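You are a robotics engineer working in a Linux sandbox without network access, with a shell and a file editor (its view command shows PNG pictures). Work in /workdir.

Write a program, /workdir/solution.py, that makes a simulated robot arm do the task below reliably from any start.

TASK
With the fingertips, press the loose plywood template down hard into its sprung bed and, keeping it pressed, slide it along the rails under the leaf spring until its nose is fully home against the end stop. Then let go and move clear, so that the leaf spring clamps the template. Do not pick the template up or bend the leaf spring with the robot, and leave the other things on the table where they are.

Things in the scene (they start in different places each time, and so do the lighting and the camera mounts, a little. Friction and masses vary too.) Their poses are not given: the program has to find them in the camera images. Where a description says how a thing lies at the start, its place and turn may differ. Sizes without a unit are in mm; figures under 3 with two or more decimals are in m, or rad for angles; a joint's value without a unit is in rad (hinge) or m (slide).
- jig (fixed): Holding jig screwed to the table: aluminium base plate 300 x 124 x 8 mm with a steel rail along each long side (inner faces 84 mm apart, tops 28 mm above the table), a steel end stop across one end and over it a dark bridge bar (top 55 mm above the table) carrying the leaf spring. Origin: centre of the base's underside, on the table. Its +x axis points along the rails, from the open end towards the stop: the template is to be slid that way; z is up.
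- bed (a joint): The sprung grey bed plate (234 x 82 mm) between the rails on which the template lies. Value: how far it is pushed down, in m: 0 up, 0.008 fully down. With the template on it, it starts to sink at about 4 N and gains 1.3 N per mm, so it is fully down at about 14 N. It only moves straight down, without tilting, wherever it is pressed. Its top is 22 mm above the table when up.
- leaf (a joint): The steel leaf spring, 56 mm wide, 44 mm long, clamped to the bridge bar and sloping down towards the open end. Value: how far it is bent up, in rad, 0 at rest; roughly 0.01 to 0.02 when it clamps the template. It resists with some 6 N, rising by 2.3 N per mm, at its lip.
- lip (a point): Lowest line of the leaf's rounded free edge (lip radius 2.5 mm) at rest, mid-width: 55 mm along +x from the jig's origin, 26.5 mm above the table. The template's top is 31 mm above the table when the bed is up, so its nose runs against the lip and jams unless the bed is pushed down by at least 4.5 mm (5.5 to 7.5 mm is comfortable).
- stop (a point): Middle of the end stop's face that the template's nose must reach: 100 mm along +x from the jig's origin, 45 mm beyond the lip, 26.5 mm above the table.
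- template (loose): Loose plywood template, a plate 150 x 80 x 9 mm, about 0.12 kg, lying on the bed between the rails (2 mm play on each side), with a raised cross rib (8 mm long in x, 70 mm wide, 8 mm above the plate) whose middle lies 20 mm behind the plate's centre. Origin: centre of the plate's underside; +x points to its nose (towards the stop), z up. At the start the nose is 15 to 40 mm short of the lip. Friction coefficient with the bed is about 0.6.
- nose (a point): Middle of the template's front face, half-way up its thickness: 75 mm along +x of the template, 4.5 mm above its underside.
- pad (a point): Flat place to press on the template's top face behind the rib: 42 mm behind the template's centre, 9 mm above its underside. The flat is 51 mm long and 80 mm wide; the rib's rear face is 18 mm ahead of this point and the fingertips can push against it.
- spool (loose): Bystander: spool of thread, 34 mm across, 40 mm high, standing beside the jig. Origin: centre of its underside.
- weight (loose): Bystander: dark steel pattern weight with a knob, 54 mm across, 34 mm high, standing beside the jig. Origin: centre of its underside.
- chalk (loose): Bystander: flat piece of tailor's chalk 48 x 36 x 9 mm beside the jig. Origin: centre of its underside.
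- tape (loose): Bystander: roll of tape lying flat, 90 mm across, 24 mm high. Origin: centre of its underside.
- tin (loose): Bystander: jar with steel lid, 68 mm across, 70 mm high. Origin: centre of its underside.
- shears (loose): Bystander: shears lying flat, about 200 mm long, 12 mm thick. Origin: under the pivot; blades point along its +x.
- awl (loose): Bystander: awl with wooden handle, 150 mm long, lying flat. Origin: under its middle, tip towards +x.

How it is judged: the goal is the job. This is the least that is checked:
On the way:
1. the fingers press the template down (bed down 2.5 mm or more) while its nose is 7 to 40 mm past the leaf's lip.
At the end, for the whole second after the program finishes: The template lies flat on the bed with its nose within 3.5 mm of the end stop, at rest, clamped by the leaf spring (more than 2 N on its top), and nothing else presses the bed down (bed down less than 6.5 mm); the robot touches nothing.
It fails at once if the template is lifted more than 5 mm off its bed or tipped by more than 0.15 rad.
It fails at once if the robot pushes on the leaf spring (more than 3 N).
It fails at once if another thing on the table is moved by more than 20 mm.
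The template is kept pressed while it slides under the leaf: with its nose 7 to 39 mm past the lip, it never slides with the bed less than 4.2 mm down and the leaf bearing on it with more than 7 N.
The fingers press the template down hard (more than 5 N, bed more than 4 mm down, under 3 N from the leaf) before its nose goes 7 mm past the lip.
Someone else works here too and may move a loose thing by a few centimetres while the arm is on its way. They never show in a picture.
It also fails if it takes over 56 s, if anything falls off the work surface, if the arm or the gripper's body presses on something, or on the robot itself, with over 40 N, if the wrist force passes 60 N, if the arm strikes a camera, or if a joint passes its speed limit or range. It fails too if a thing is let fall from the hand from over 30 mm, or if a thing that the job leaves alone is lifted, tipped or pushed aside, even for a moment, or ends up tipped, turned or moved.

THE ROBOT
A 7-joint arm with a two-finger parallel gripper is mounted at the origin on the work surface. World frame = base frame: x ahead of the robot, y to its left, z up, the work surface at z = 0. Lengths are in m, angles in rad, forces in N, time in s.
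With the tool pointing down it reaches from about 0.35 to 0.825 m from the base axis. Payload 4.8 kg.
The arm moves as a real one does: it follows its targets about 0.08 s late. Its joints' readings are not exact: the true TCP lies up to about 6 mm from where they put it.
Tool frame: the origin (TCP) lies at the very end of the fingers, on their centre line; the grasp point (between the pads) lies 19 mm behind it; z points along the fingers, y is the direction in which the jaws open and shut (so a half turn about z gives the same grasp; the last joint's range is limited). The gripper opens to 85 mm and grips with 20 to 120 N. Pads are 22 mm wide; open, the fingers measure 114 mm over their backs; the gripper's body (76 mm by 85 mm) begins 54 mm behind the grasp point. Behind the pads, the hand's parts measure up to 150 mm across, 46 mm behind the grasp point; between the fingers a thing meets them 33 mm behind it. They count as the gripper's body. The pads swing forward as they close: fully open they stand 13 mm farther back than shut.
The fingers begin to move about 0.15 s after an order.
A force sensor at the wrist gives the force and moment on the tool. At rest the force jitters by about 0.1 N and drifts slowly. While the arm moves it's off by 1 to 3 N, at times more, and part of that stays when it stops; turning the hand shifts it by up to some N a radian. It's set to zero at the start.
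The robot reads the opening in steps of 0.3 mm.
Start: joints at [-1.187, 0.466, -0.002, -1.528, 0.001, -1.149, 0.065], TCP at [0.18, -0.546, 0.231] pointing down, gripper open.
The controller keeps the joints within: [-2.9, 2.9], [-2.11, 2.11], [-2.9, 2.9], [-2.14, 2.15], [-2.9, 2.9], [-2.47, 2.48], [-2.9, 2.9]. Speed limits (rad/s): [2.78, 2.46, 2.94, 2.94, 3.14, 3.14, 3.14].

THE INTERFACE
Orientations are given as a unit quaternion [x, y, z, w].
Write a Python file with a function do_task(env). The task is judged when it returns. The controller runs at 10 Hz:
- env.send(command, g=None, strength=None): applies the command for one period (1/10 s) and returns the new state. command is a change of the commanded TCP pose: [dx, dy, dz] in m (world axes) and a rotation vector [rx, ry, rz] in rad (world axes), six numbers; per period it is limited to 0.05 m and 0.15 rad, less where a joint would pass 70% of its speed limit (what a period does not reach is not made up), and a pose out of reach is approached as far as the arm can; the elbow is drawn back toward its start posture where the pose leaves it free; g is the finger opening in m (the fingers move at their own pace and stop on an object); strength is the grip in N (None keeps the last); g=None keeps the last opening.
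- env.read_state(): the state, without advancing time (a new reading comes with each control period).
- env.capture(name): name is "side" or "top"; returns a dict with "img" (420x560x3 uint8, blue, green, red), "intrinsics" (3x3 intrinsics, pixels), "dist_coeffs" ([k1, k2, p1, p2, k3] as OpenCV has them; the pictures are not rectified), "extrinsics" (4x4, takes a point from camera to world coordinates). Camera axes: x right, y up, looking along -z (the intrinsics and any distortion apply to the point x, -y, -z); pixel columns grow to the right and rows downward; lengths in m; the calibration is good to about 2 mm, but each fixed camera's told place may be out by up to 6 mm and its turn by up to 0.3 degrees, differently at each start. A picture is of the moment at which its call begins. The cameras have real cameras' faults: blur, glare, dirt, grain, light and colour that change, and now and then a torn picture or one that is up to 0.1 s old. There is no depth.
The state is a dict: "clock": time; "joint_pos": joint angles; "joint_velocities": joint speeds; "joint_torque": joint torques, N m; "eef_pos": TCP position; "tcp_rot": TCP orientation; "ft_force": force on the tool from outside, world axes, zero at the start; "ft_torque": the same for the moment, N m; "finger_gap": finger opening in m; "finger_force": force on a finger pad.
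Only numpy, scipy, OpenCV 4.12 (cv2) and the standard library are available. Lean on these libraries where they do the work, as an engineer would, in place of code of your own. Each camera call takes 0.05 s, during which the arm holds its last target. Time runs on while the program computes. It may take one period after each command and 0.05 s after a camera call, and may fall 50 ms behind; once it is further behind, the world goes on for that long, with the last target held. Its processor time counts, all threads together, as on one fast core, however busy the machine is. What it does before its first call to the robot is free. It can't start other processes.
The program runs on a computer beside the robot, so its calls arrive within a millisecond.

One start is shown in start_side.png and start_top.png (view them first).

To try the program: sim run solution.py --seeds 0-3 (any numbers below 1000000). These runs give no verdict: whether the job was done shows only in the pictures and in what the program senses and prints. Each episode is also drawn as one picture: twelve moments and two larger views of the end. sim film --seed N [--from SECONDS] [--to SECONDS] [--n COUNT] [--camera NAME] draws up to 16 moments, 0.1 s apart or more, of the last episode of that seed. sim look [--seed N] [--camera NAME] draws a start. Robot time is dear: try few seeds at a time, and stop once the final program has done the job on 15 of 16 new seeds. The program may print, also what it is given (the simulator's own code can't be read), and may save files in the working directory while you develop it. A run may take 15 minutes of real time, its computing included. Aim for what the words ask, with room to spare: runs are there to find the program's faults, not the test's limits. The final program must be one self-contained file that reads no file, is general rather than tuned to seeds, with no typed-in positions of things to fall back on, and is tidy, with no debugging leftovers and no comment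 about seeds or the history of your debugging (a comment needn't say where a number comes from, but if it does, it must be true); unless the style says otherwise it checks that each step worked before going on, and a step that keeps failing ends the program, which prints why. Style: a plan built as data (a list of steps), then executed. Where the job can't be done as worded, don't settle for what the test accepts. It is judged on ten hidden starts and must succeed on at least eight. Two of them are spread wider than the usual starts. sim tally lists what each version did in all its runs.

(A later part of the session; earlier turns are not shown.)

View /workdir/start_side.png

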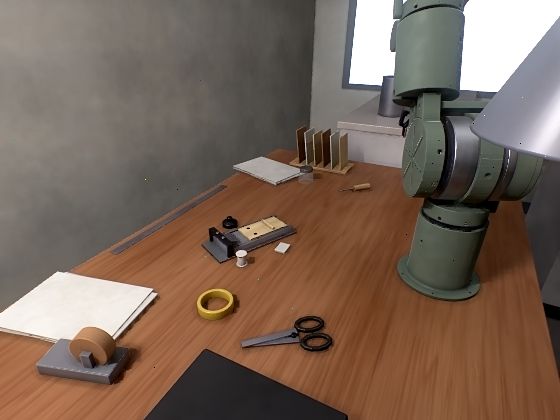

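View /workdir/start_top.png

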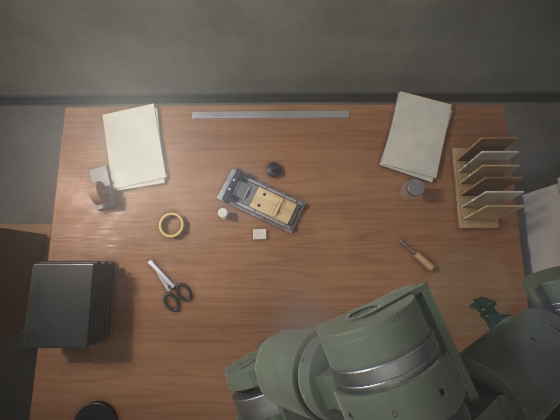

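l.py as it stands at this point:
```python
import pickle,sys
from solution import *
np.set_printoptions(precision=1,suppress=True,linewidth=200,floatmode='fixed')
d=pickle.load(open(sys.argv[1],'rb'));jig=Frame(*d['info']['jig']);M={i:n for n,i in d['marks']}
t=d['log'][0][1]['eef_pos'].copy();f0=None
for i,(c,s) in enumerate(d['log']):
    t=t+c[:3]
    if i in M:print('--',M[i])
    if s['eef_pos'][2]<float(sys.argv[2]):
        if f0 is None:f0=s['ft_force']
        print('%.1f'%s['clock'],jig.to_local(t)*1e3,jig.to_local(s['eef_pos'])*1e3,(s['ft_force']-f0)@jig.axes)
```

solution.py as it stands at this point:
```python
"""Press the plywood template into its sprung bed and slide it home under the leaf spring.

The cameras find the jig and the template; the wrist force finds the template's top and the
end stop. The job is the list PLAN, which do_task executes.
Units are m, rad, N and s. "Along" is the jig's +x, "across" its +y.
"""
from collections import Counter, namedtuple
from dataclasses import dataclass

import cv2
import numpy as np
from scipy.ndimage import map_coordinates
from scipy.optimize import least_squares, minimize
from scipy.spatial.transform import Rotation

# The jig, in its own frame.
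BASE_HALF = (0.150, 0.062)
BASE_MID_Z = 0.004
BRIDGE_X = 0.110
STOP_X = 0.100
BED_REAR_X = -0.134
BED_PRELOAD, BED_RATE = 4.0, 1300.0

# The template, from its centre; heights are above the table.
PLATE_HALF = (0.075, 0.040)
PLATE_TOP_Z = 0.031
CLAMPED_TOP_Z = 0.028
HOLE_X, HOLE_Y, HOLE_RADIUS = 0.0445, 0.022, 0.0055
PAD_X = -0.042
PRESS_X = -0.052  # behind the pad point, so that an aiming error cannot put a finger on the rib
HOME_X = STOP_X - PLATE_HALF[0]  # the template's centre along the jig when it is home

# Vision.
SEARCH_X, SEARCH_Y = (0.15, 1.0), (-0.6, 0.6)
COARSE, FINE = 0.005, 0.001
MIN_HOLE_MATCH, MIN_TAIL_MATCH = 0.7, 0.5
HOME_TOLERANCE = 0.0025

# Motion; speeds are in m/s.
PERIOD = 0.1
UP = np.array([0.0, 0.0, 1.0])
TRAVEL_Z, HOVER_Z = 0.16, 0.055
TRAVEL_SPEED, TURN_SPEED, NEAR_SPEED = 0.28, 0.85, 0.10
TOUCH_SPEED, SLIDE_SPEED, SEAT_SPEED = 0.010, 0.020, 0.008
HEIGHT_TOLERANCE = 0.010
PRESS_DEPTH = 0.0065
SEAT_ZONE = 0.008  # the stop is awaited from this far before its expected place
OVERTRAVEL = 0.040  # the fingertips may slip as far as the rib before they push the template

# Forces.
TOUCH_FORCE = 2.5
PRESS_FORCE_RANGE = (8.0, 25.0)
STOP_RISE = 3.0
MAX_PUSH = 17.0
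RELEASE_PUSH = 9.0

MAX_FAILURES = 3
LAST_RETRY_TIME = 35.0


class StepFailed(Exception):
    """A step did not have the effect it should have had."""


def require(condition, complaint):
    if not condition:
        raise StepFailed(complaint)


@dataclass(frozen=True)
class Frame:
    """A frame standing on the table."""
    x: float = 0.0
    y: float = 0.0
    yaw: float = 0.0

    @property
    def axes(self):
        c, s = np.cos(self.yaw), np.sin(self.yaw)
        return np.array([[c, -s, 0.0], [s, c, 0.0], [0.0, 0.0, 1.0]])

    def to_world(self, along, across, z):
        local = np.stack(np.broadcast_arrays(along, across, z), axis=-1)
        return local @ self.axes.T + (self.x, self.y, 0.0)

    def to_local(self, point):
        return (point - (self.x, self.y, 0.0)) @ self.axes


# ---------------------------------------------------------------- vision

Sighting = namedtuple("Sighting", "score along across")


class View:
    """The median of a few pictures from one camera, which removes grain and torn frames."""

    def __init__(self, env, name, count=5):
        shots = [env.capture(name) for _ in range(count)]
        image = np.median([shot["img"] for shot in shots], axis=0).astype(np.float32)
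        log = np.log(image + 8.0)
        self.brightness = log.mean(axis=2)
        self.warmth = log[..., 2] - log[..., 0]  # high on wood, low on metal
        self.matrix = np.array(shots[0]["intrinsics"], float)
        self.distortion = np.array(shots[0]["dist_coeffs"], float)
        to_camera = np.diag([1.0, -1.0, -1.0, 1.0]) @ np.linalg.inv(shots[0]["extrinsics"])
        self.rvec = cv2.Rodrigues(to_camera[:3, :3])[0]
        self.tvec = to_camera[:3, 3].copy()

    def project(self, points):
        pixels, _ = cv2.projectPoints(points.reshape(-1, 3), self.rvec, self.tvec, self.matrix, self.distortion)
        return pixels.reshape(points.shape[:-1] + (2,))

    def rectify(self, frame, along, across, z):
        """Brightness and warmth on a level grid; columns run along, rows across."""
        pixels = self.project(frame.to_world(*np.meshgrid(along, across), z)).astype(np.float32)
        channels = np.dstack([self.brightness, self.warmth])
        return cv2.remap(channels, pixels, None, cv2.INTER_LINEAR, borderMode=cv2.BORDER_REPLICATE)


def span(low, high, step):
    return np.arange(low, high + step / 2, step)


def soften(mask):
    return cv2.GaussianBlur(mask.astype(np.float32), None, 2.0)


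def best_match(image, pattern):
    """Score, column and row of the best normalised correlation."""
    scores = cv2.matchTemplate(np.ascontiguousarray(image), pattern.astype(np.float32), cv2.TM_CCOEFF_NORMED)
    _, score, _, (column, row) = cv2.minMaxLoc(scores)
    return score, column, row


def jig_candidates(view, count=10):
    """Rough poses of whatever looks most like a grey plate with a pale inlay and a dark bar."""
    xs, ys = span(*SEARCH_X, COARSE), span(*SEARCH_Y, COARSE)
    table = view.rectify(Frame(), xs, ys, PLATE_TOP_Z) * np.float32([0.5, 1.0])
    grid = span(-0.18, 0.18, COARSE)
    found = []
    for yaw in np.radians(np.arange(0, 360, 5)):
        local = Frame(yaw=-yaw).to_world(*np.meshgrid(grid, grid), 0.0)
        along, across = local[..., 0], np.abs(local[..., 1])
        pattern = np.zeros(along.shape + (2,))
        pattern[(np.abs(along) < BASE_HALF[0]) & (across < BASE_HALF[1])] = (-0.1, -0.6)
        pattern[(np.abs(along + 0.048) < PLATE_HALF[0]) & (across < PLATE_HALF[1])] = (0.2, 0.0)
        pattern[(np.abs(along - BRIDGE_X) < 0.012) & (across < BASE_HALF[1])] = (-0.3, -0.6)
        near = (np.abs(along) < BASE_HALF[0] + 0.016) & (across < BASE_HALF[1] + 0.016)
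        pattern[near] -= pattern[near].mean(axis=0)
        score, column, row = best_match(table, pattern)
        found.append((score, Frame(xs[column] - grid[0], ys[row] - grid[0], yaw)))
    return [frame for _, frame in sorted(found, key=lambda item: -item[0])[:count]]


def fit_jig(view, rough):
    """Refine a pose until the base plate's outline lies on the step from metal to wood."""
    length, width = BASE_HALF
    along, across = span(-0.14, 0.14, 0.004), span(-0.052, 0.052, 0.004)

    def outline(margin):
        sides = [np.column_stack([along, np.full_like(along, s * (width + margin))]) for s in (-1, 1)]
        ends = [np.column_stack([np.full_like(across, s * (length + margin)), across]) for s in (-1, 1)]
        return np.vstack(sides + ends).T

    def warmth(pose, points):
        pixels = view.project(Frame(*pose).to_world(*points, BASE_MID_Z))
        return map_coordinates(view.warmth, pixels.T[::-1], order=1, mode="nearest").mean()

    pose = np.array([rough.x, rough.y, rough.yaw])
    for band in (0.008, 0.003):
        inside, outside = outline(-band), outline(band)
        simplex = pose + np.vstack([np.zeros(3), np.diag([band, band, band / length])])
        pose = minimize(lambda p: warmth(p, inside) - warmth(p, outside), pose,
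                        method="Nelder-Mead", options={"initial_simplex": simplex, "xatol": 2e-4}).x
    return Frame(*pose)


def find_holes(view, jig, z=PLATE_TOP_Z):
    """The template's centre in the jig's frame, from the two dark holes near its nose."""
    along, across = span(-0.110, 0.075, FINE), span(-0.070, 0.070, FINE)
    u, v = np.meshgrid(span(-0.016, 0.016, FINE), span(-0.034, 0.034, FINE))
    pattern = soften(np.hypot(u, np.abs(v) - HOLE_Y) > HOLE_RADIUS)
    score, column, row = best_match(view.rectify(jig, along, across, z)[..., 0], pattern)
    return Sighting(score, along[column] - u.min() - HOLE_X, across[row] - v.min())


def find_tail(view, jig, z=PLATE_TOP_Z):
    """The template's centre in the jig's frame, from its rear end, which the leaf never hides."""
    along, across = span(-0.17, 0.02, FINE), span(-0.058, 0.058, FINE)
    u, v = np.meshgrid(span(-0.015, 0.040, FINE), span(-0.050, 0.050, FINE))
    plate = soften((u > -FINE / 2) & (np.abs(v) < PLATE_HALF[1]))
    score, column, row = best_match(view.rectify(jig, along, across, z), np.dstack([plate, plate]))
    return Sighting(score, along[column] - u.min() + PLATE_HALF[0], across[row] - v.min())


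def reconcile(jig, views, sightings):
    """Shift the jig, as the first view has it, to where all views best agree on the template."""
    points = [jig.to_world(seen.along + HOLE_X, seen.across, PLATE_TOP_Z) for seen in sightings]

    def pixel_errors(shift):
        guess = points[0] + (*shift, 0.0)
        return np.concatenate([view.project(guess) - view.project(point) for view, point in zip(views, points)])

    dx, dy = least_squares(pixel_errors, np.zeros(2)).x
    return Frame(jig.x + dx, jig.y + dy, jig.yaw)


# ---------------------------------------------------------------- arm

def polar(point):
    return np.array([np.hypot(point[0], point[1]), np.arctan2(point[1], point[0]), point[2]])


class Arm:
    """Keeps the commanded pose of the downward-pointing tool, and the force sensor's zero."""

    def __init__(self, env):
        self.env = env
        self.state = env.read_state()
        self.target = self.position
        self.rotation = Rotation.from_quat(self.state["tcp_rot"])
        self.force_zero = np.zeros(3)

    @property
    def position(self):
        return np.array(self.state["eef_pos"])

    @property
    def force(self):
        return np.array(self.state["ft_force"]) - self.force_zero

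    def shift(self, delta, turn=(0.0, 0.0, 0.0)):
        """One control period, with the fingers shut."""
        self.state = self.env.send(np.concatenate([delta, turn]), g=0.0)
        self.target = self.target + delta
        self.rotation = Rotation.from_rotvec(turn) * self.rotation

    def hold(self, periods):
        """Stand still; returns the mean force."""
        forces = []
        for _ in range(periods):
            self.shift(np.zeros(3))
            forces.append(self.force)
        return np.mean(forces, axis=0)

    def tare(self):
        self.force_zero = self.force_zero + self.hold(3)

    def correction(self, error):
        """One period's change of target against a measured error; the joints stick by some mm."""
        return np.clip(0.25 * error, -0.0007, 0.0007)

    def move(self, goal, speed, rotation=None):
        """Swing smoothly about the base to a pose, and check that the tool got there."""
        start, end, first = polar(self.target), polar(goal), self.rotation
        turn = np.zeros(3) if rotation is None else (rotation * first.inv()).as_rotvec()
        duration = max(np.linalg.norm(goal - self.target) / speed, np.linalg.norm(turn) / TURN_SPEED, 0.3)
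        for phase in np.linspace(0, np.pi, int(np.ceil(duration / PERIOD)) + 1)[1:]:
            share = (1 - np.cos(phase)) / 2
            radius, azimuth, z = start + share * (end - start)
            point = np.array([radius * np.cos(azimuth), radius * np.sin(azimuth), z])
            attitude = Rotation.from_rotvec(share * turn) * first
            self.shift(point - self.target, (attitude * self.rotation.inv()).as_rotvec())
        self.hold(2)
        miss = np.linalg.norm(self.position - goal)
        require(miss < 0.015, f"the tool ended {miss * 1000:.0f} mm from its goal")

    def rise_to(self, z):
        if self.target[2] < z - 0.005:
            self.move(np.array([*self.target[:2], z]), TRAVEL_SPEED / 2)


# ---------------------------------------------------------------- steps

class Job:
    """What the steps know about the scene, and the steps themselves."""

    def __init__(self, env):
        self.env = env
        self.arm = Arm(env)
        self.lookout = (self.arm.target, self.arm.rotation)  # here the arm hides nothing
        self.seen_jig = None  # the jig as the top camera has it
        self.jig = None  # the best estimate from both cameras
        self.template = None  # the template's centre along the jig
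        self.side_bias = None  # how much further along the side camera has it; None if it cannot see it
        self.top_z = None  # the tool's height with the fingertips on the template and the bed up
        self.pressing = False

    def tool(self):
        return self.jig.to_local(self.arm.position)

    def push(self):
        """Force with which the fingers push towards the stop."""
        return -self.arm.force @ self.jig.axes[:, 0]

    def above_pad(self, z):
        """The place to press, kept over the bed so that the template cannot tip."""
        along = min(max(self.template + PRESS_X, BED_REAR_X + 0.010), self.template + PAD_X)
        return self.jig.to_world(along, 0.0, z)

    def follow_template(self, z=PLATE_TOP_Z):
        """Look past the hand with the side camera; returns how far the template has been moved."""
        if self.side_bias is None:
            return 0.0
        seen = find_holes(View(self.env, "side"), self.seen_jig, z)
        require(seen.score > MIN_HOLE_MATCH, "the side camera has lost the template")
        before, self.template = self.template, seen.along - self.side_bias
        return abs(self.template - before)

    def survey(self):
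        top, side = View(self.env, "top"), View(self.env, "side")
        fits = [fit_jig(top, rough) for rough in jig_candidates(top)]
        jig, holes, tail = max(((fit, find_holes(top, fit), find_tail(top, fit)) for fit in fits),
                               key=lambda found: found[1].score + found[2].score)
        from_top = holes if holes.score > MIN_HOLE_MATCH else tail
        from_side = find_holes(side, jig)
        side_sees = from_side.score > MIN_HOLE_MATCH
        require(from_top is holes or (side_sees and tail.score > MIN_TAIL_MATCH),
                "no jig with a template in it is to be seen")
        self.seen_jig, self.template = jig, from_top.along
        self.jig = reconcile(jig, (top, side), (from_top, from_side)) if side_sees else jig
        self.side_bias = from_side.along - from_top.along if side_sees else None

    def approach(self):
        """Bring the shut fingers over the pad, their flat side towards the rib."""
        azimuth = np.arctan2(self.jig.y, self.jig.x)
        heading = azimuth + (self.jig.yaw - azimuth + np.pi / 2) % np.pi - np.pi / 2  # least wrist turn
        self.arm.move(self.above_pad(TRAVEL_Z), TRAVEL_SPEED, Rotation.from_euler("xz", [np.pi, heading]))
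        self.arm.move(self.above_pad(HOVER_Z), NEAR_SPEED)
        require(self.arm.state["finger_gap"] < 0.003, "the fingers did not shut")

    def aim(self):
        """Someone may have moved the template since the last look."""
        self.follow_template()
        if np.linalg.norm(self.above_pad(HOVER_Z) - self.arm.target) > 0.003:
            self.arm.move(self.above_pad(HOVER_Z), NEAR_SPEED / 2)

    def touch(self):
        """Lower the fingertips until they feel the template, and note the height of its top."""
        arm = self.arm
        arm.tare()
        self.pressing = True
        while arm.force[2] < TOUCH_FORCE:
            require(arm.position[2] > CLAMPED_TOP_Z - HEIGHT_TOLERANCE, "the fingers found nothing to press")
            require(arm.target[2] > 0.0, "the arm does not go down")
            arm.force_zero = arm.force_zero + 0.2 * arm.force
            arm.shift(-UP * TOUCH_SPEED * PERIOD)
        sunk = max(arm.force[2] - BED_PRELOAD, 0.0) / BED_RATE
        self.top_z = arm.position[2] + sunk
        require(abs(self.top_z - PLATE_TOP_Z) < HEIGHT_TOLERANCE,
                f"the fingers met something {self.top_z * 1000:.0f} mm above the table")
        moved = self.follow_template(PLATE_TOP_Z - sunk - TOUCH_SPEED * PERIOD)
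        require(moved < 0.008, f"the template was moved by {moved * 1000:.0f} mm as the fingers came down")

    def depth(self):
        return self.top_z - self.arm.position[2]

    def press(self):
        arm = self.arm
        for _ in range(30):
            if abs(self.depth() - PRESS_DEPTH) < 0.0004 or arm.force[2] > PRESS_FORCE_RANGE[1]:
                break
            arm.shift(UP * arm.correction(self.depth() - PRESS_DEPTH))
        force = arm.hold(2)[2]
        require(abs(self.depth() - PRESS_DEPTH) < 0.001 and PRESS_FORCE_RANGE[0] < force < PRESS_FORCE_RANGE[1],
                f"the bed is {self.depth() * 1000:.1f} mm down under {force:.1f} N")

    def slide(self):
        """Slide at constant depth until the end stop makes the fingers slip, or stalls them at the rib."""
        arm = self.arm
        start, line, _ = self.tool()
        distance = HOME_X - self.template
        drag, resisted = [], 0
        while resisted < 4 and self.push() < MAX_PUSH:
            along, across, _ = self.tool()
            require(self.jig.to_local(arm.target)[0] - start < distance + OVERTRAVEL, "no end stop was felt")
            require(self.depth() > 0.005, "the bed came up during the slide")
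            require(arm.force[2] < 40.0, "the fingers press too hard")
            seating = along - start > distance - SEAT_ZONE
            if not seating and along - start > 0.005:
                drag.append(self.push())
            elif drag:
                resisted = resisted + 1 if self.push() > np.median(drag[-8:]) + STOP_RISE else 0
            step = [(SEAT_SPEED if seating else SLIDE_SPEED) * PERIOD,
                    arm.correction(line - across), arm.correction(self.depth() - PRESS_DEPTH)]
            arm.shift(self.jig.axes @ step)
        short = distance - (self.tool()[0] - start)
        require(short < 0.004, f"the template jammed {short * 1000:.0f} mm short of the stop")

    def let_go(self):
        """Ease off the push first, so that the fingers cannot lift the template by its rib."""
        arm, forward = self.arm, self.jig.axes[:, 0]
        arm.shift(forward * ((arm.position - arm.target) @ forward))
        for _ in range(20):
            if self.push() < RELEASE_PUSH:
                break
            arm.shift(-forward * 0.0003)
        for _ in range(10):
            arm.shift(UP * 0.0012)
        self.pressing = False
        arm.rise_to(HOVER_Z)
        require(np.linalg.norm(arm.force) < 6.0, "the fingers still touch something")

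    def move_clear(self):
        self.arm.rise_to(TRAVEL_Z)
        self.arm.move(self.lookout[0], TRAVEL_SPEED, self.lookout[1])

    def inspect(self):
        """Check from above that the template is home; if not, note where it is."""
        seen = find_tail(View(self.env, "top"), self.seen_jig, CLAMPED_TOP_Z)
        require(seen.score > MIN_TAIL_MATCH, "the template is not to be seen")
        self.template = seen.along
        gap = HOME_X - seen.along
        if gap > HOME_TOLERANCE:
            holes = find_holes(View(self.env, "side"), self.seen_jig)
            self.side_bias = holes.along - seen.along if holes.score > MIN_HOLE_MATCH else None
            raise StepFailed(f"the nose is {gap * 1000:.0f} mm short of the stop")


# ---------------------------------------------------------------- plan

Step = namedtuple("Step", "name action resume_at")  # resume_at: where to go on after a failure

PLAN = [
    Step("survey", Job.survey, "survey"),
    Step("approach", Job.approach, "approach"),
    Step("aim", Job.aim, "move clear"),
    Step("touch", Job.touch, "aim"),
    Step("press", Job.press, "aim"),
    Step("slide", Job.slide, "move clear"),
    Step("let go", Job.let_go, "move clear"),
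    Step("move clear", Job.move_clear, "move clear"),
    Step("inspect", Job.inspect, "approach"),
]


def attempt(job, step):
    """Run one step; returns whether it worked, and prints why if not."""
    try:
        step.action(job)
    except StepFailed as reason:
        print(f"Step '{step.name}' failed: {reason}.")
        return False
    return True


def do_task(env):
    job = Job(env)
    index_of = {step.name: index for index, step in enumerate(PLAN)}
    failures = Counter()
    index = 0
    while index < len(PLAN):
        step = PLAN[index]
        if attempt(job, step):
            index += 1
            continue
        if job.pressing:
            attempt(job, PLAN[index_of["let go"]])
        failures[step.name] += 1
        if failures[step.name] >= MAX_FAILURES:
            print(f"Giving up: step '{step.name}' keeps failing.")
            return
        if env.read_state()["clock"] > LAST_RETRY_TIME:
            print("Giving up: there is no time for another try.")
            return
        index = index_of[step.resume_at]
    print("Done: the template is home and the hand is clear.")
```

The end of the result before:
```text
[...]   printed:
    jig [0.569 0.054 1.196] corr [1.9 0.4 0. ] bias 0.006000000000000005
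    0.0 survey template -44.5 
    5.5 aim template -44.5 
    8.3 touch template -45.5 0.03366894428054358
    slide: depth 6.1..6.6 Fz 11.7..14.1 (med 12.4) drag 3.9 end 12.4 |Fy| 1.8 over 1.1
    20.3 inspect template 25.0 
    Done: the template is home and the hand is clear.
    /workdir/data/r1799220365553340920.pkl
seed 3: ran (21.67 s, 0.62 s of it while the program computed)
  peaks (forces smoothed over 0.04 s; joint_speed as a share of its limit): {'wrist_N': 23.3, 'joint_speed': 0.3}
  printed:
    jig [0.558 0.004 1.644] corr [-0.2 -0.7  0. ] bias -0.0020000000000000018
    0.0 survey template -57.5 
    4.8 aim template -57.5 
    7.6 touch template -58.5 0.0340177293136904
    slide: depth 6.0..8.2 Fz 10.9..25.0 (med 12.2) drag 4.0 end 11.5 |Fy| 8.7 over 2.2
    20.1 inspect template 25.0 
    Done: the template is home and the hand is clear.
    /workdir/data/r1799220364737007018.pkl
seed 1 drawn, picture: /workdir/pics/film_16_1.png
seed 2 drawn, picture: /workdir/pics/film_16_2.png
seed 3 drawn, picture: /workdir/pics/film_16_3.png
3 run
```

```bash
cd /workdir; python3 l.py data/r1799220364737007018.pkl .045; python3 l.py data/r1799220365389011059.pkl .036 | head -50
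```

View /workdir/pics/film_16_3.png

```text
-- survey
-- aim
6.5 [-109.5   -0.0   43.0] [-110.0   -0.3   44.7] [0.0 0.0 0.0]
6.6 [-109.5   -0.0   42.0] [-110.0   -0.3   43.5] [ 0.3 -0.4  0.4]
6.7 [-109.5   -0.0   41.0] [-110.0   -0.3   42.4] [ 0.2 -0.2 -0.0]
6.8 [-109.5   -0.0   40.0] [-110.0   -0.3   41.4] [-0.1 -0.0 -0.1]
6.9 [-109.5   -0.0   39.0] [-110.0   -0.4   40.5] [-0.0 -0.2 -0.2]
7.0 [-109.5   -0.0   38.0] [-110.0   -0.4   39.6] [-0.2 -0.1  0.1]
7.1 [-109.5   -0.0   37.0] [-110.0   -0.5   38.6] [-0.2 -0.3 -0.2]
7.2 [-109.5   -0.0   36.0] [-110.0   -0.6   37.6] [-0.1 -0.4 -0.4]
7.3 [-109.5   -0.0   35.0] [-110.0   -0.6   36.6] [-0.1  0.0 -0.3]
7.4 [-109.5   -0.0   34.0] [-110.0   -0.7   35.6] [ 0.0 -0.0 -0.3]
7.5 [-109.5   -0.0   33.0] [-110.1   -0.7   34.6] [-0.1 -0.3 -0.5]
7.6 [-109.5   -0.0   32.0] [-110.1   -0.8   33.7] [ 0.5 -0.0  4.1]
-- touch
8.0 [-109.5   -0.0   31.3] [-110.1   -0.8   32.8] [ 0.5 -0.5  5.4]
8.1 [-109.5   -0.0   30.6] [-110.2   -1.0   32.6] [1.7 0.9 5.9]
8.2 [-109.5   -0.0   29.9] [-110.4   -1.1   31.9] [-1.0  0.0  6.4]
8.3 [-109.5   -0.0   29.2] [-110.4   -1.1   31.1] [-0.3 -0.8  7.7]
8.4 [-109.5   -0.0   28.5] [-110.4   -1.1   30.4] [-0.9 -0.6  8.6]
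8.5 [-109.5   -0.0   27.8] [-110.4   -1.1   29.7] [-0.5 -0.4  9.4]
8.6 [-109.5   -0.0   27.3] [-110.4   -1.1   29.1] [-0.2 -0.4  9.9]
8.7 [-109.5   -0.0   26.9] [-110.4   -1.1   28.6] [-0.2 -0.6 10.7]
8.8 [-109.5   -0.0   26.6] [-110.4   -1.1   28.2] [-0.1 -0.8 11.2]
8.9 [-109.5   -0.0   26.4] [-110.4   -1.1   28.0] [-0.2 -1.0 11.3]
9.0 [-109.5   -0.0   26.3] [-110.4   -1.1   27.8] [-0.3 -1.5 11.5]
9.1 [-109.5   -0.0   26.3] [-110.4   -1.1   27.7] [-0.2 -2.0 11.7]
9.2 [-109.5   -0.0   26.3] [-110.4   -1.1   27.7] [-0.5 -2.5 11.8]
-- press
9.3 [-107.5   -0.0   26.3] [-110.3   -1.1   27.8] [-3.8 -0.2 11.7]
9.4 [-105.5   -0.0   26.2] [-109.2   -1.3   27.9] [-3.8  0.6 11.5]
9.5 [-103.5    0.0   26.1] [-107.2   -2.1   27.9] [-3.9  1.0 11.8]
9.6 [-101.5    0.3   26.0] [-105.0   -2.7   27.9] [-3.7  3.7 11.9]
9.7 [-99.5   0.7  25.9] [-103.7   -2.9   28.0] [-6.3  8.5 11.4]
9.8 [-97.5   1.2  25.8] [-102.3   -2.9   27.8] [-5.7  5.3 12.5]
9.9 [-95.5   1.6  25.7] [-99.7  -2.8  27.1] [-4.6  1.6 12.7]
10.0 [-93.5   2.1  25.8] [-97.4  -2.7  26.6] [-4.7 -0.5 13.2]
10.1 [-91.5   2.5  26.1] [-95.3  -2.2  26.1] [-4.0 -1.2 13.6]
10.2 [-89.5   2.8  26.4] [-93.6  -1.7  25.8] [-7.6 -1.5 24.8]
10.3 [-87.5   2.9  26.8] [-91.9  -1.2  25.9] [-5.1 -1.2 14.1]
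10.4 [-85.5   3.0  27.2] [-89.2  -0.8  26.1] [-4.2 -0.1 13.6]
10.5 [-83.5   2.9  27.6] [-87.2  -0.7  26.4] [-4.3  0.2 13.3]
10.6 [-81.5   2.8  27.9] [-85.2  -0.8  26.8] [-4.1 -0.0 12.8]
10.7 [-79.5   2.7  28.1] [-83.1  -0.9  27.0] [-4.4 -0.2 12.4]
10.8 [-77.5   2.7  28.2] [-81.1  -0.9  27.2] [-4.2 -0.2 12.3]
10.9 [-75.5   2.7  28.3] [-79.0  -0.8  27.2] [-4.2 -0.4 12.4]
11.0 [-73.5   2.6  28.3] [-77.0  -0.7  27.3] [-4.0 -0.3 12.2]
11.1 [-71.5   2.5  28.4] [-75.0  -0.6  27.4] [-4.0 -0.3 12.0]
11.2 [-69.5   2.4  28.4] [-73.0  -1.0  27.4] [-4.0  0.1 12.0]
11.3 [-67.5   2.4  28.4] [-71.0  -1.1  27.4] [-4.0  0.2 11.8]
11.4 [-65.5   2.4  28.5] [-69.0  -1.1  27.4] [-3.9 -0.2 12.3]
11.5 [-63.5   2.4  28.5] [-66.9  -1.1  27.5] [-3.9  0.1 11.8]
11.6 [-61.5   2.4  28.5] [-64.9  -1.1  27.5] [-3.7  0.1 12.0]
11.7 [-59.5   2.4  28.5] [-62.9  -1.1  27.5] [-4.1 -0.2 11.8]
11.8 [-57.5   2.4  28.5] [-60.9  -1.1  27.5] [-4.2 -0.0 11.9]
11.9 [-55.5   2.4  28.5] [-58.9  -1.1  27.5] [-3.9 -0.6 11.7]
12.0 [-53.5   2.4  28.5] [-56.9  -1.1  27.5] [-3.9 -0.4 11.9]
12.1 [-51.5   2.4  28.5] [-54.9  -1.1  27.5] [-4.3 -0.1 11.9]
12.2 [-49.5   2.5  28.5] [-52.8  -1.1  27.5] [-4.0 -0.3 11.9]
12.3 [-47.5   2.5  28.5] [-50.8  -1.1  27.5] [-4.0 -0.2 12.2]
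12.4 [-45.5   2.5  28.5] [-48.8  -1.1  27.5] [-4.1  0.0 12.0]
12.5 [-43.5   2.5  28.5] [-46.8  -1.1  27.5] [-4.1 -0.0 11.8]
12.6 [-41.5   2.5  28.5] [-44.8  -1.1  27.5] [-3.9 -0.5 11.9]
12.7 [-39.5   2.5  28.5] [-42.8  -1.1  27.5] [-4.0 -0.2 12.0]
12.8 [-37.5   2.5  28.5] [-40.8  -1.1  27.5] [-4.1 -0.1 12.1]
12.9 [-35.5   2.5  28.5] [-38.8  -1.1  27.5] [-3.9 -0.1 11.9]
13.0 [-33.5   2.5  28.5] [-36.7  -1.1  27.5] [-4.1 -0.7 11.8]
13.1 [-31.5   2.5  28.5] [-34.7  -1.1  27.5] [-3.9 -0.2 12.0]
13.2 [-30.7   2.5  28.5] [-32.9  -1.1  27.5] [-3.8 -0.1 12.0]
13.3 [-29.9   2.5  28.5] [-32.0  -1.1  27.5] [-4.1  0.1 11.8]
13.4 [-29.1   2.5  28.5] [-31.3  -1.1  27.5] [-4.1 -0.3 11.9]
13.5 [-28.3   2.5  28.5] [-30.6  -1.1  27.5] [-4.0 -0.4 12.0]
13.6 [-27.5   2.5  28.5] [-29.8  -1.0  27.5] [-3.8 -0.1 11.7]
13.7 [-26.7   2.5  28.5] [-29.0  -1.1  27.5] [-3.9 -0.4 12.0]
13.8 [-25.9   2.5  28.5] [-28.2  -1.1  27.5] [-4.2  0.2 12.2]
13.9 [-25.1   2.5  28.5] [-27.4  -1.1  27.5] [-4.1 -0.1 11.9]
14.0 [-24.3   2.5  28.5] [-26.6  -1.0  27.5] [-8.7  0.0 11.7]
14.1 [-23.5   2.5  28.5] [-26.6  -1.0  27.6] [-10.4  -0.3  10.6]
14.2 [-22.7   2.4  28.5] [-26.1  -0.9  27.6] [-9.6  0.0 11.0]
14.3 [-21.9   2.4  28.5] [-25.4  -0.9  27.6] [-11.5   0.2  11.4]
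14.4 [-21.1   2.4  28.5] [-24.6  -0.9  27.6] [-11.6   0.0  11.7]
-- slide
14.5 [-24.6   2.4  28.5] [-24.3  -1.0  27.6] [-9.9  0.1 12.0]
14.6 [-24.9   2.4  28.5] [-24.3  -1.0  27.6] [-9.8  0.1 11.8]
14.7 [-25.2   2.4  28.5] [-24.3  -1.0  27.6] [-9.6  0.2 11.8]
14.8 [-25.5   2.4  28.5] [-24.3  -1.0  27.6] [-9.6  0.3 11.7]
14.9 [-25.8   2.4  28.5] [-24.3  -1.0  27.6] [-9.7  0.3 11.8]
15.0 [-26.1   2.4  28.5] [-24.4  -0.9  27.6] [-0.8 -0.2 12.2]
15.1 [-26.1   2.4  29.7] [-24.4  -1.0  27.6] [ 1.5 -0.3 11.7]
15.2 [-26.1   2.4  30.9] [-24.4  -1.1  28.1] [-4.2  3.7 10.4]
15.3 [-26.1   2.4  32.1] [-24.4  -1.7  29.1] [-6.7  3.9  8.5]
15.4 [-26.1   2.4  33.3] [-24.3  -2.2  30.3] [-0.1 -0.8 -0.1]
15.5 [-26.1   2.4  34.5] [-24.6  -1.2  32.0] [ 0.1 -0.3 -0.7]
15.6 [-26.1   2.4  35.7] [-25.7  -0.3  34.3] [-0.3 -0.4 -0.3]
15.7 [-26.1   2.4  36.9] [-26.6   0.9  36.5] [ 0.2 -0.8  0.1]
15.8 [-26.1   2.4  38.1] [-27.1   1.4  38.3] [-0.1 -0.6 -0.4]
15.9 [-26.1   2.4  39.3] [-27.2   1.7  39.6] [-0.3 -0.3 -0.3]
16.0 [-26.1   2.4  40.5] [-26.9   2.3  40.4] [-0.3 -0.4 -0.1]
16.1 [-26.1   2.4  44.1] [-26.8   3.2  41.4] [-0.1  0.1 -1.0]
16.2 [-26.1   2.4  51.4] [-26.5   4.9  44.4] [-0.0 -0.3 -0.7]
-- let go
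-- survey
-- aim
7.9 [-103.5    0.0   34.0] [-104.2   -0.6   35.8] [0.0 0.0 0.0]
8.0 [-103.5    0.0   33.0] [-104.2   -0.7   34.8] [ 0.2 -0.1  0.1]
8.1 [-103.5    0.0   32.0] [-104.2   -0.7   33.9] [1.1 0.4 5.2]
-- touch
8.5 [-103.5    0.0   31.3] [-104.2   -0.7   33.0] [0.8 0.2 6.2]
8.6 [-103.5    0.0   30.6] [-104.5   -0.9   32.9] [2.3 0.4 6.5]
8.7 [-103.5    0.0   29.9] [-104.7   -0.9   32.2] [0.2 0.2 7.2]
8.8 [-103.5    0.0   29.2] [-104.7   -0.9   31.3] [ 0.1 -0.9  8.3]
8.9 [-103.5    0.0   28.5] [-104.7   -0.9   30.6] [-0.4 -0.4  9.4]
9.0 [-103.5    0.0   27.9] [-104.7   -0.9   30.0] [-0.1 -0.5 10.0]
9.1 [-103.5    0.0   27.5] [-104.7   -0.9   29.5] [-0.5 -0.8 10.6]
9.2 [-103.5    0.0   27.3] [-104.7   -0.9   29.1] [-0.6 -1.1 11.2]
9.3 [-103.5    0.0   27.1] [-104.7   -0.9   28.9] [-0.4 -1.4 11.5]
9.4 [-103.5    0.0   27.0] [-104.7   -0.9   28.7] [-0.6 -1.5 11.7]
9.5 [-103.5    0.0   27.0] [-104.7   -0.9   28.6] [-0.8 -2.2 11.8]
9.6 [-103.5    0.0   27.0] [-104.7   -0.9   28.6] [-1.1 -2.7 11.9]
-- press
9.7 [-101.5    0.0   26.9] [-104.6   -0.9   28.6] [-3.4 -0.1 11.8]
9.8 [-99.5   0.0  26.8] [-103.9   -1.4   28.7] [-3.0  2.0 11.9]
9.9 [-97.5   0.1  26.7] [-101.9   -2.6   28.7] [-2.0  3.6 11.5]
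10.0 [-95.5   0.6  26.7] [-100.8   -2.8   28.7] [-5.2  7.7 12.0]
10.1 [-93.5   1.0  26.6] [-99.3  -2.7  27.9] [-4.8  2.5 13.1]
10.2 [-91.5   1.5  26.7] [-96.5  -2.6  26.7] [-3.8 -0.8 14.7]
10.3 [-89.5   1.9  27.1] [-95.0  -2.4  26.5] [-5.9 -1.2 19.7]
10.4 [-87.5   2.3  27.6] [-92.4  -1.8  26.7] [-3.9 -0.9 14.3]
10.5 [-85.5   2.5  28.0] [-90.0  -1.3  27.0] [-3.7 -1.1 14.0]
10.6 [-83.5   2.6  28.3] [-88.0  -1.1  27.5] [-3.4 -0.7 12.9]
10.7 [-81.5   2.7  28.6] [-86.0  -1.0  27.8] [-3.7 -0.0 12.7]
10.8 [-79.5   2.7  28.7] [-84.0  -0.9  28.0] [-3.2 -0.6 12.5]
10.9 [-77.5   2.7  28.8] [-81.9  -0.9  28.0] [-3.6 -0.4 12.4]
11.0 [-75.5   2.7  28.9] [-79.9  -0.8  28.0] [-3.5 -0.2 12.5]
11.1 [-73.5   2.7  29.0] [-77.9  -0.8  28.1] [-3.3  0.1 12.6]
11.2 [-71.5   2.7  29.0] [-75.9  -0.8  28.2] [-3.4 -0.1 12.4]
11.3 [-69.5   2.7  29.1] [-73.9  -0.8  28.2] [-3.5 -0.0 12.1]
11.4 [-67.5   2.7  29.1] [-71.8  -0.9  28.3] [-3.4 -0.3 12.3]
11.5 [-65.5   2.7  29.1] [-69.8  -0.9  28.3] [-3.5 -0.2 12.0]
11.6 [-63.5   2.7  29.2] [-67.8  -0.9  28.3] [-3.3 -0.2 12.0]
11.7 [-61.5   2.7  29.2] [-65.8  -0.9  28.3] [-3.6  0.3 11.7]
11.8 [-59.5   2.7  29.2] [-63.8  -0.9  28.3] [-3.4 -0.2 11.7]
11.9 [-57.5   2.7  29.2] [-61.8  -0.9  28.3] [-3.3 -0.0 12.1]
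12.0 [-55.5   2.7  29.2] [-59.7  -0.9  28.4] [-3.8 -0.1 12.0]
12.1 [-53.5   2.7  29.2] [-57.7  -0.9  28.4] [-3.5 -0.2 11.7]
12.2 [-51.5   2.7  29.2] [-55.7  -0.9  28.4] [-3.3 -0.1 11.9]
12.3 [-49.5   2.7  29.2] [-53.7  -0.9  28.4] [-3.3 -0.0 12.0]
12.4 [-47.5   2.7  29.2] [-51.7  -0.9  28.4] [-3.5 -0.1 11.7]
12.5 [-45.5   2.7  29.2] [-49.7  -0.9  28.4] [-3.1  0.1 12.1]
12.6 [-43.5   2.7  29.2] [-47.7  -0.9  28.4] [-3.0 -0.3 12.0]
12.7 [-41.5   2.7  29.2] [-45.7  -0.9  28.4] [-3.2  0.0 12.3]
```

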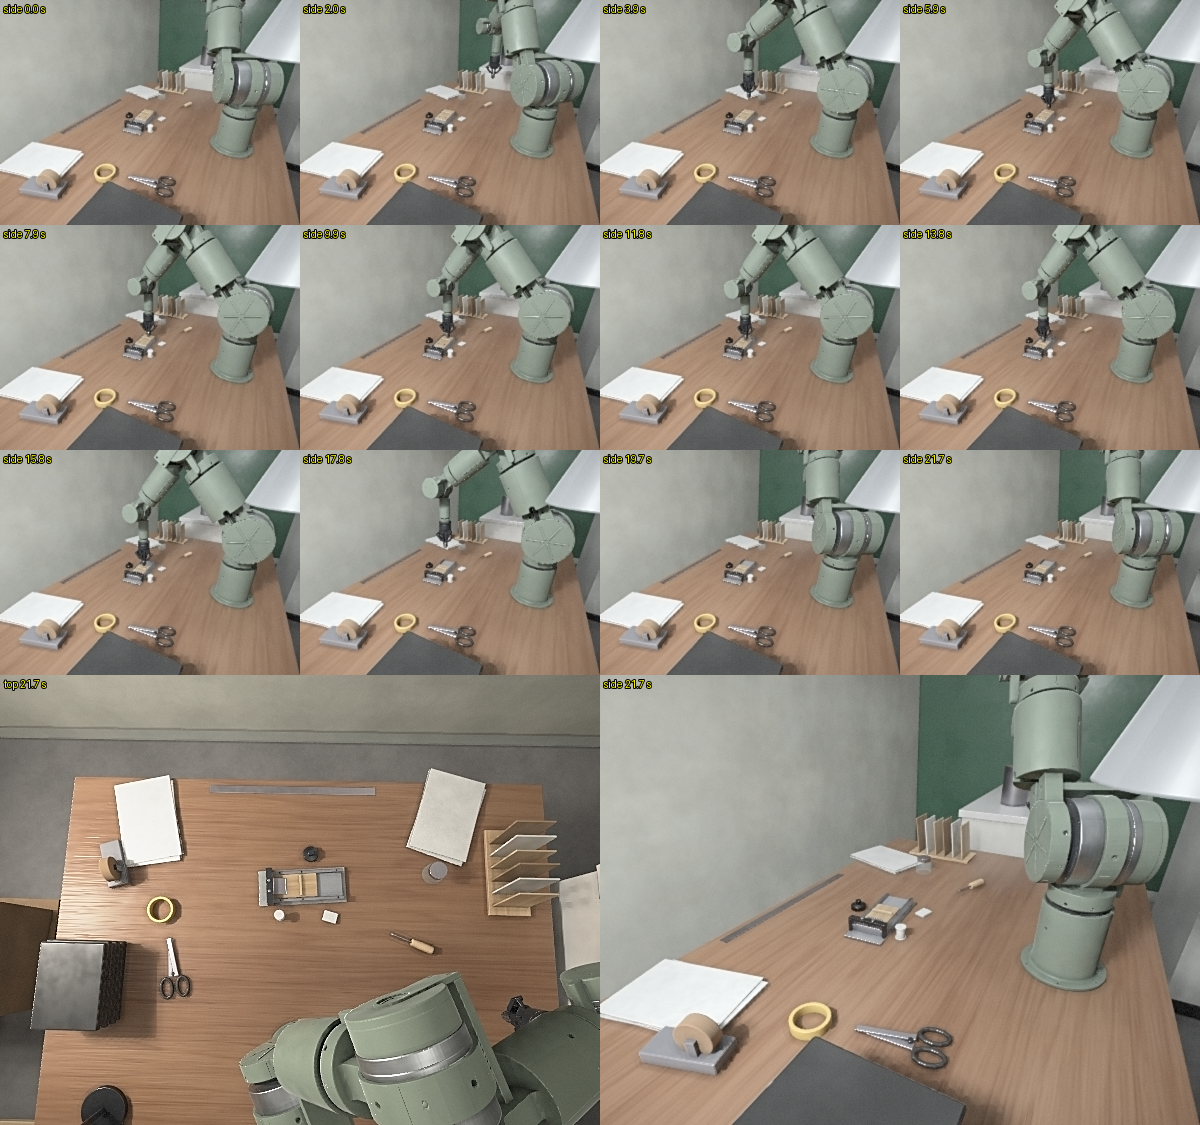

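```bash
cd /workdir; cat > ed.py <<'E'
s=open('solution.py').read()
def r(a,b):
    global s
    assert s.count(a)==1,a
    s=s.replace(a,b)
r("STOP_X = 0.100\n","LIP_X, STOP_X = 0.055, 0.100\n")
r("TOUCH_SPEED, SLIDE_SPEED, SEAT_SPEED = 0.010, 0.020, 0.008","TOUCH_SPEED, SLIDE_SPEED, CREEP_SPEED = 0.010, 0.020, 0.008")
r("PRESS_DEPTH = 0.0065\n","PRESS_DEPTH, MIN_SLIDE_DEPTH = 0.0065, 0.0055\nSTART_ZONE = 0.008  # the slide starts slowly while the joints take up their new direction\n")
r("push the template\n\n","push the template\nSLIDE_TIMEOUT = 14.0\n\n")
r("PRESS_FORCE_RANGE = (8.0, 25.0)","PRESS_FORCE_RANGE = (9.5, 20.0)\nMAX_PRESS = 40.0")
r("RELEASE_PUSH = 9.0","EASED_PUSH = 6.0")
r("LAST_RETRY_TIME = 35.0","LAST_RETRY_TIME = 32.0")
r("""        self.top_z = None  #""","""        self.side_blocked = False  # whether the side camera lost it once the hand was near
        self.top_z = None  #""")
r("""        if self.side_bias is None:
            return 0.0""","""        if self.side_bias is None or self.side_blocked:
            return 0.0""")
r("""        require(seen.score > MIN_HOLE_MATCH, "the side camera has lost the template")""","""        self.side_blocked = seen.score < MIN_HOLE_MATCH
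        require(not self.side_blocked, "the side camera has lost the template")""")
r("""    def above_pad(self, z):""","""    def depth(self):
        \"\"\"How far the fingertips hold the bed down.\"\"\"
        return self.top_z - self.arm.position[2]

    def above_pad(self, z):""")
r("""    def depth(self):
        return self.top_z - self.arm.position[2]

""","")
r("""            arm.force_zero = arm.force_zero + 0.2 * arm.force
""","""            arm.force_zero = arm.force_zero + 0.2 * arm.force  # follow the sensor's drift
""")
r("""        sunk = max(arm.force[2] - BED_PRELOAD, 0.0) / BED_RATE
        self.top_z = arm.position[2] + sunk
        require(abs(self.top_z - PLATE_TOP_Z) < HEIGHT_TOLERANCE,
                f"the fingers met something {self.top_z * 1000:.0f} mm above the table")
        moved = self.follow_template(PLATE_TOP_Z - sunk - TOUCH_SPEED * PERIOD)
""","""        height = arm.position[2] + max(arm.force[2] - BED_PRELOAD, 0.0) / BED_RATE
        require(abs(height - PLATE_TOP_Z) < HEIGHT_TOLERANCE,
                f"the fingers met something {height * 1000:.0f} mm above the table")
        under_leaf = self.template + PLATE_HALF[0] > LIP_X  # then the leaf already holds the bed down
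        if not under_leaf:
            self.top_z = height
        elif self.top_z is None:
            self.top_z = height + PLATE_TOP_Z - CLAMPED_TOP_Z
        moved = self.follow_template(PLATE_TOP_Z - self.depth() - TOUCH_SPEED * PERIOD)
""")
r("""        drag, resisted = [], 0
""","""        deadline = arm.state["clock"] + SLIDE_TIMEOUT
        drag, resisted = [], 0
""")
a=s.index('            require(self.depth() > 0.005');b=s.index('        short = distance')
s=s[:a]+'''            require(arm.state["clock"] < deadline, "the slide takes too long")
            require(arm.force[2] < MAX_PRESS, "the fingers press too hard")
            cruising = START_ZONE < along - start < distance - SEAT_ZONE
            if cruising:
                drag.append(self.push())
            elif drag:
                resisted = resisted + 1 if self.push() > np.median(drag[-8:]) + STOP_RISE else 0
            speed = SLIDE_SPEED if cruising else CREEP_SPEED
            advance = speed * PERIOD if self.depth() > MIN_SLIDE_DEPTH else 0.0
            step = [advance, correction(line - across), correction(self.depth() - PRESS_DEPTH)]
            arm.shift(self.jig.axes @ step)
'''+s[b:]
r("arm.correction(self.depth()","correction(self.depth()")
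r('''    def correction(self, error):
        """One period's change of target against a measured error; the joints stick by some mm."""
        return np.clip(0.25 * error, -0.0007, 0.0007)

''','')
r('''class Arm:''','''def correction(error):
    """One period's change of target against a measured error; the joints stick by some mm."""
    return np.clip(0.25 * error, -0.0007, 0.0007)


class Arm:''')
a=s.index('        """Ease off the push first');b=s.index('        for _ in range(10):')
s=s[:a]+'''        """Lift off; after a stall, ease the push first so that the fingers cannot lift the rib."""
        arm, forward = self.arm, self.jig.axes[:, 0]
        stalled = self.push() >= MAX_PUSH
        arm.shift(forward * ((arm.position - arm.target) @ forward))
        if stalled or self.push() >= MAX_PUSH:
            for _ in range(25):
                if self.push() < EASED_PUSH:
                    break
                arm.shift(-forward * 0.0003)
'''+s[b:]
r('Job.touch, "aim"','Job.touch, "move clear"');r('Job.press, "aim"','Job.press, "move clear"')
open('solution.py','w').write(s)
E
python3 ed.py; cat solution.py wrap.py > dev.py
# fault A: slide broken off half way under the leaf; fault B: force step missed, so the fingers stall at the rib
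cat > fa.py <<'E'

_n=[0];_p=Job.push
def _push(self):
    if _n[0]==0 and self.pressing and self.tool()[0]>-0.045:
        _n[0]=1;raise StepFailed('injected')
    return _p(self)
Job.push=_push
E
cat solution.py fa.py wrap.py > devA.py; (cat solution.py; echo "STOP_RISE=99"; cat wrap.py) > devB.py
sim run devA.py --seeds 4; sim run devB.py --seeds 5; sim run dev.py --seeds 6-9
```

```text
seed 4: ran (41.27 s, 0.72 s of it while the program computed)
  peaks (forces smoothed over 0.04 s; joint_speed as a share of its limit): {'wrist_N': 25.26, 'joint_speed': 0.21}
  printed:
    jig [0.638 0.069 1.184] corr [ 3.7 -0.4  0. ] bias 0.009000000000000008
    0.0 survey template -44.5 
    5.6 aim template -44.5 
    8.4 touch template -43.5 0.034134002756479445
    Step 'slide' failed: injected.
    slide: depth 6.2..6.6 Fz 11.9..12.9 (med 12.4) drag 4.1 end 3.9 |Fy| 3.0 over -15.9
    Step 'inspect' failed: the nose is 16 mm short of the stop.
    19.1 inspect template 9.0 
    24.0 aim template 9.0 
    26.9 touch template 9.0 0.034134002756479445
    slide: depth 6.2..6.5 Fz 11.9..14.9 (med 12.7) drag 11.9 end 21.3 |Fy| 3.0 over 19.5
    39.7 inspect template 25.0 
    Done: the template is home and the hand is clear.
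    /workdir/data/r1799220495358652393.pkl
seed 4 drawn, picture: /workdir/pics/film_17_4.png
1 run
seed 5: ran (26.87 s, 0.72 s of it while the program computed)
  peaks (forces smoothed over 0.04 s; joint_speed as a share of its limit): {'wrist_N': 27.07, 'joint_speed': 0.22}
  printed:
    jig [0.571 0.115 1.37 ] corr [ 0.2 -0.4  0. ] bias 0.0
    0.0 survey template -58.5 
    5.8 aim template -58.5 
    8.6 touch template -57.5 0.03379520614000383
    slide: depth 6.2..6.6 Fz 11.5..14.1 (med 12.2) drag 3.7 end 19.0 |Fy| 2.7 over 21.4
    25.3 inspect template 26.0 
    Done: the template is home and the hand is clear.
    /workdir/data/r1799220528349247416.pkl
seed 5 drawn, picture: /workdir/pics/film_18_5.png
1 run
seed 6: ran (20.86 s, 0.61 s of it while the program computed)
  peaks (forces smoothed over 0.04 s; joint_speed as a share of its limit): {'wrist_N': 25.84, 'joint_speed': 0.33}
  printed:
    jig [ 0.65  -0.128  1.461] corr [-0.3 -1.2  0. ] bias -0.0040000000000000036
    0.0 survey template -34.5 
    4.7 aim template -34.5 
    7.4 touch template -35.5 0.03454579398663554
    slide: depth 6.2..8.1 Fz 10.4..25.3 (med 12.2) drag 3.6 end 10.0 |Fy| 3.2 over 2.1
    19.3 inspect template 26.0 
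    Done: the template is home and the hand is clear.
    /workdir/data/r1799220560236031556.pkl
seed 7: ran (23.04 s, 0.59 s of it while the program computed)
  peaks (forces smoothed over 0.04 s; joint_speed as a share of its limit): {'wrist_N': 19.82, 'joint_speed': 0.24}
  printed:
    jig [0.512 0.148 1.32 ] corr [ 2.6 -2.   0. ] bias 0.0050000000000000044
    0.0 survey template -52.5 
    5.7 aim template -52.5 
    8.5 touch template -52.5 0.03387165507838163
    slide: depth 6.2..6.6 Fz 11.4..14.6 (med 11.9) drag 3.0 end 11.8 |Fy| 2.1 over 2.4
    21.5 inspect template 25.0 
    Done: the template is home and the hand is clear.
    /workdir/data/r1799220562253780365.pkl
seed 8: ran (23.72 s, 0.68 s of it while the program computed)
  peaks (forces smoothed over 0.04 s; joint_speed as a share of its limit): {'wrist_N': 16.27, 'joint_speed': 0.19}
  printed:
    jig [0.592 0.181 1.827] corr [-1.4  2.5  0. ] bias -0.0030000000000000027
    0.0 survey template -38.5 
    6.4 aim template -38.5 
    9.1 touch template -39.5 0.03447339022901014
    slide: depth 5.8..7.6 Fz 11.0..13.4 (med 11.8) drag 4.1 end 10.6 |Fy| 9.8 over 1.7
    22.2 inspect template 26.0 
    Done: the template is home and the hand is clear.
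    /workdir/data/r1799220563640646873.pkl
seed 9: ran (20.77 s, 0.72 s of it while the program computed)
  peaks (forces smoothed over 0.04 s; joint_speed as a share of its limit): {'wrist_N': 26.4, 'joint_speed': 0.25}
  printed:
    jig [ 0.661 -0.125  1.814] corr [4.  1.4 0. ] bias 0.027000000000000024
    0.0 survey template -42.5 
    4.9 aim template -42.5 
    7.6 touch template -43.5 0.03522439993158452
    slide: depth 6.3..8.5 Fz 9.5..25.7 (med 12.0) drag 4.3 end 8.6 |Fy| 1.8 over 1.0
    19.2 inspect template 26.0 
    Done: the template is home and the hand is clear.
    /workdir/data/r1799220561178727079.pkl
seed 6 drawn, picture: /workdir/pics/film_22_6.png
seed 7 drawn, picture: /workdir/pics/film_22_7.png
seed 8 drawn, picture: /workdir/pics/film_22_8.png
seed 9 drawn, picture: /workdir/pics/film_22_9.png
4 run
```

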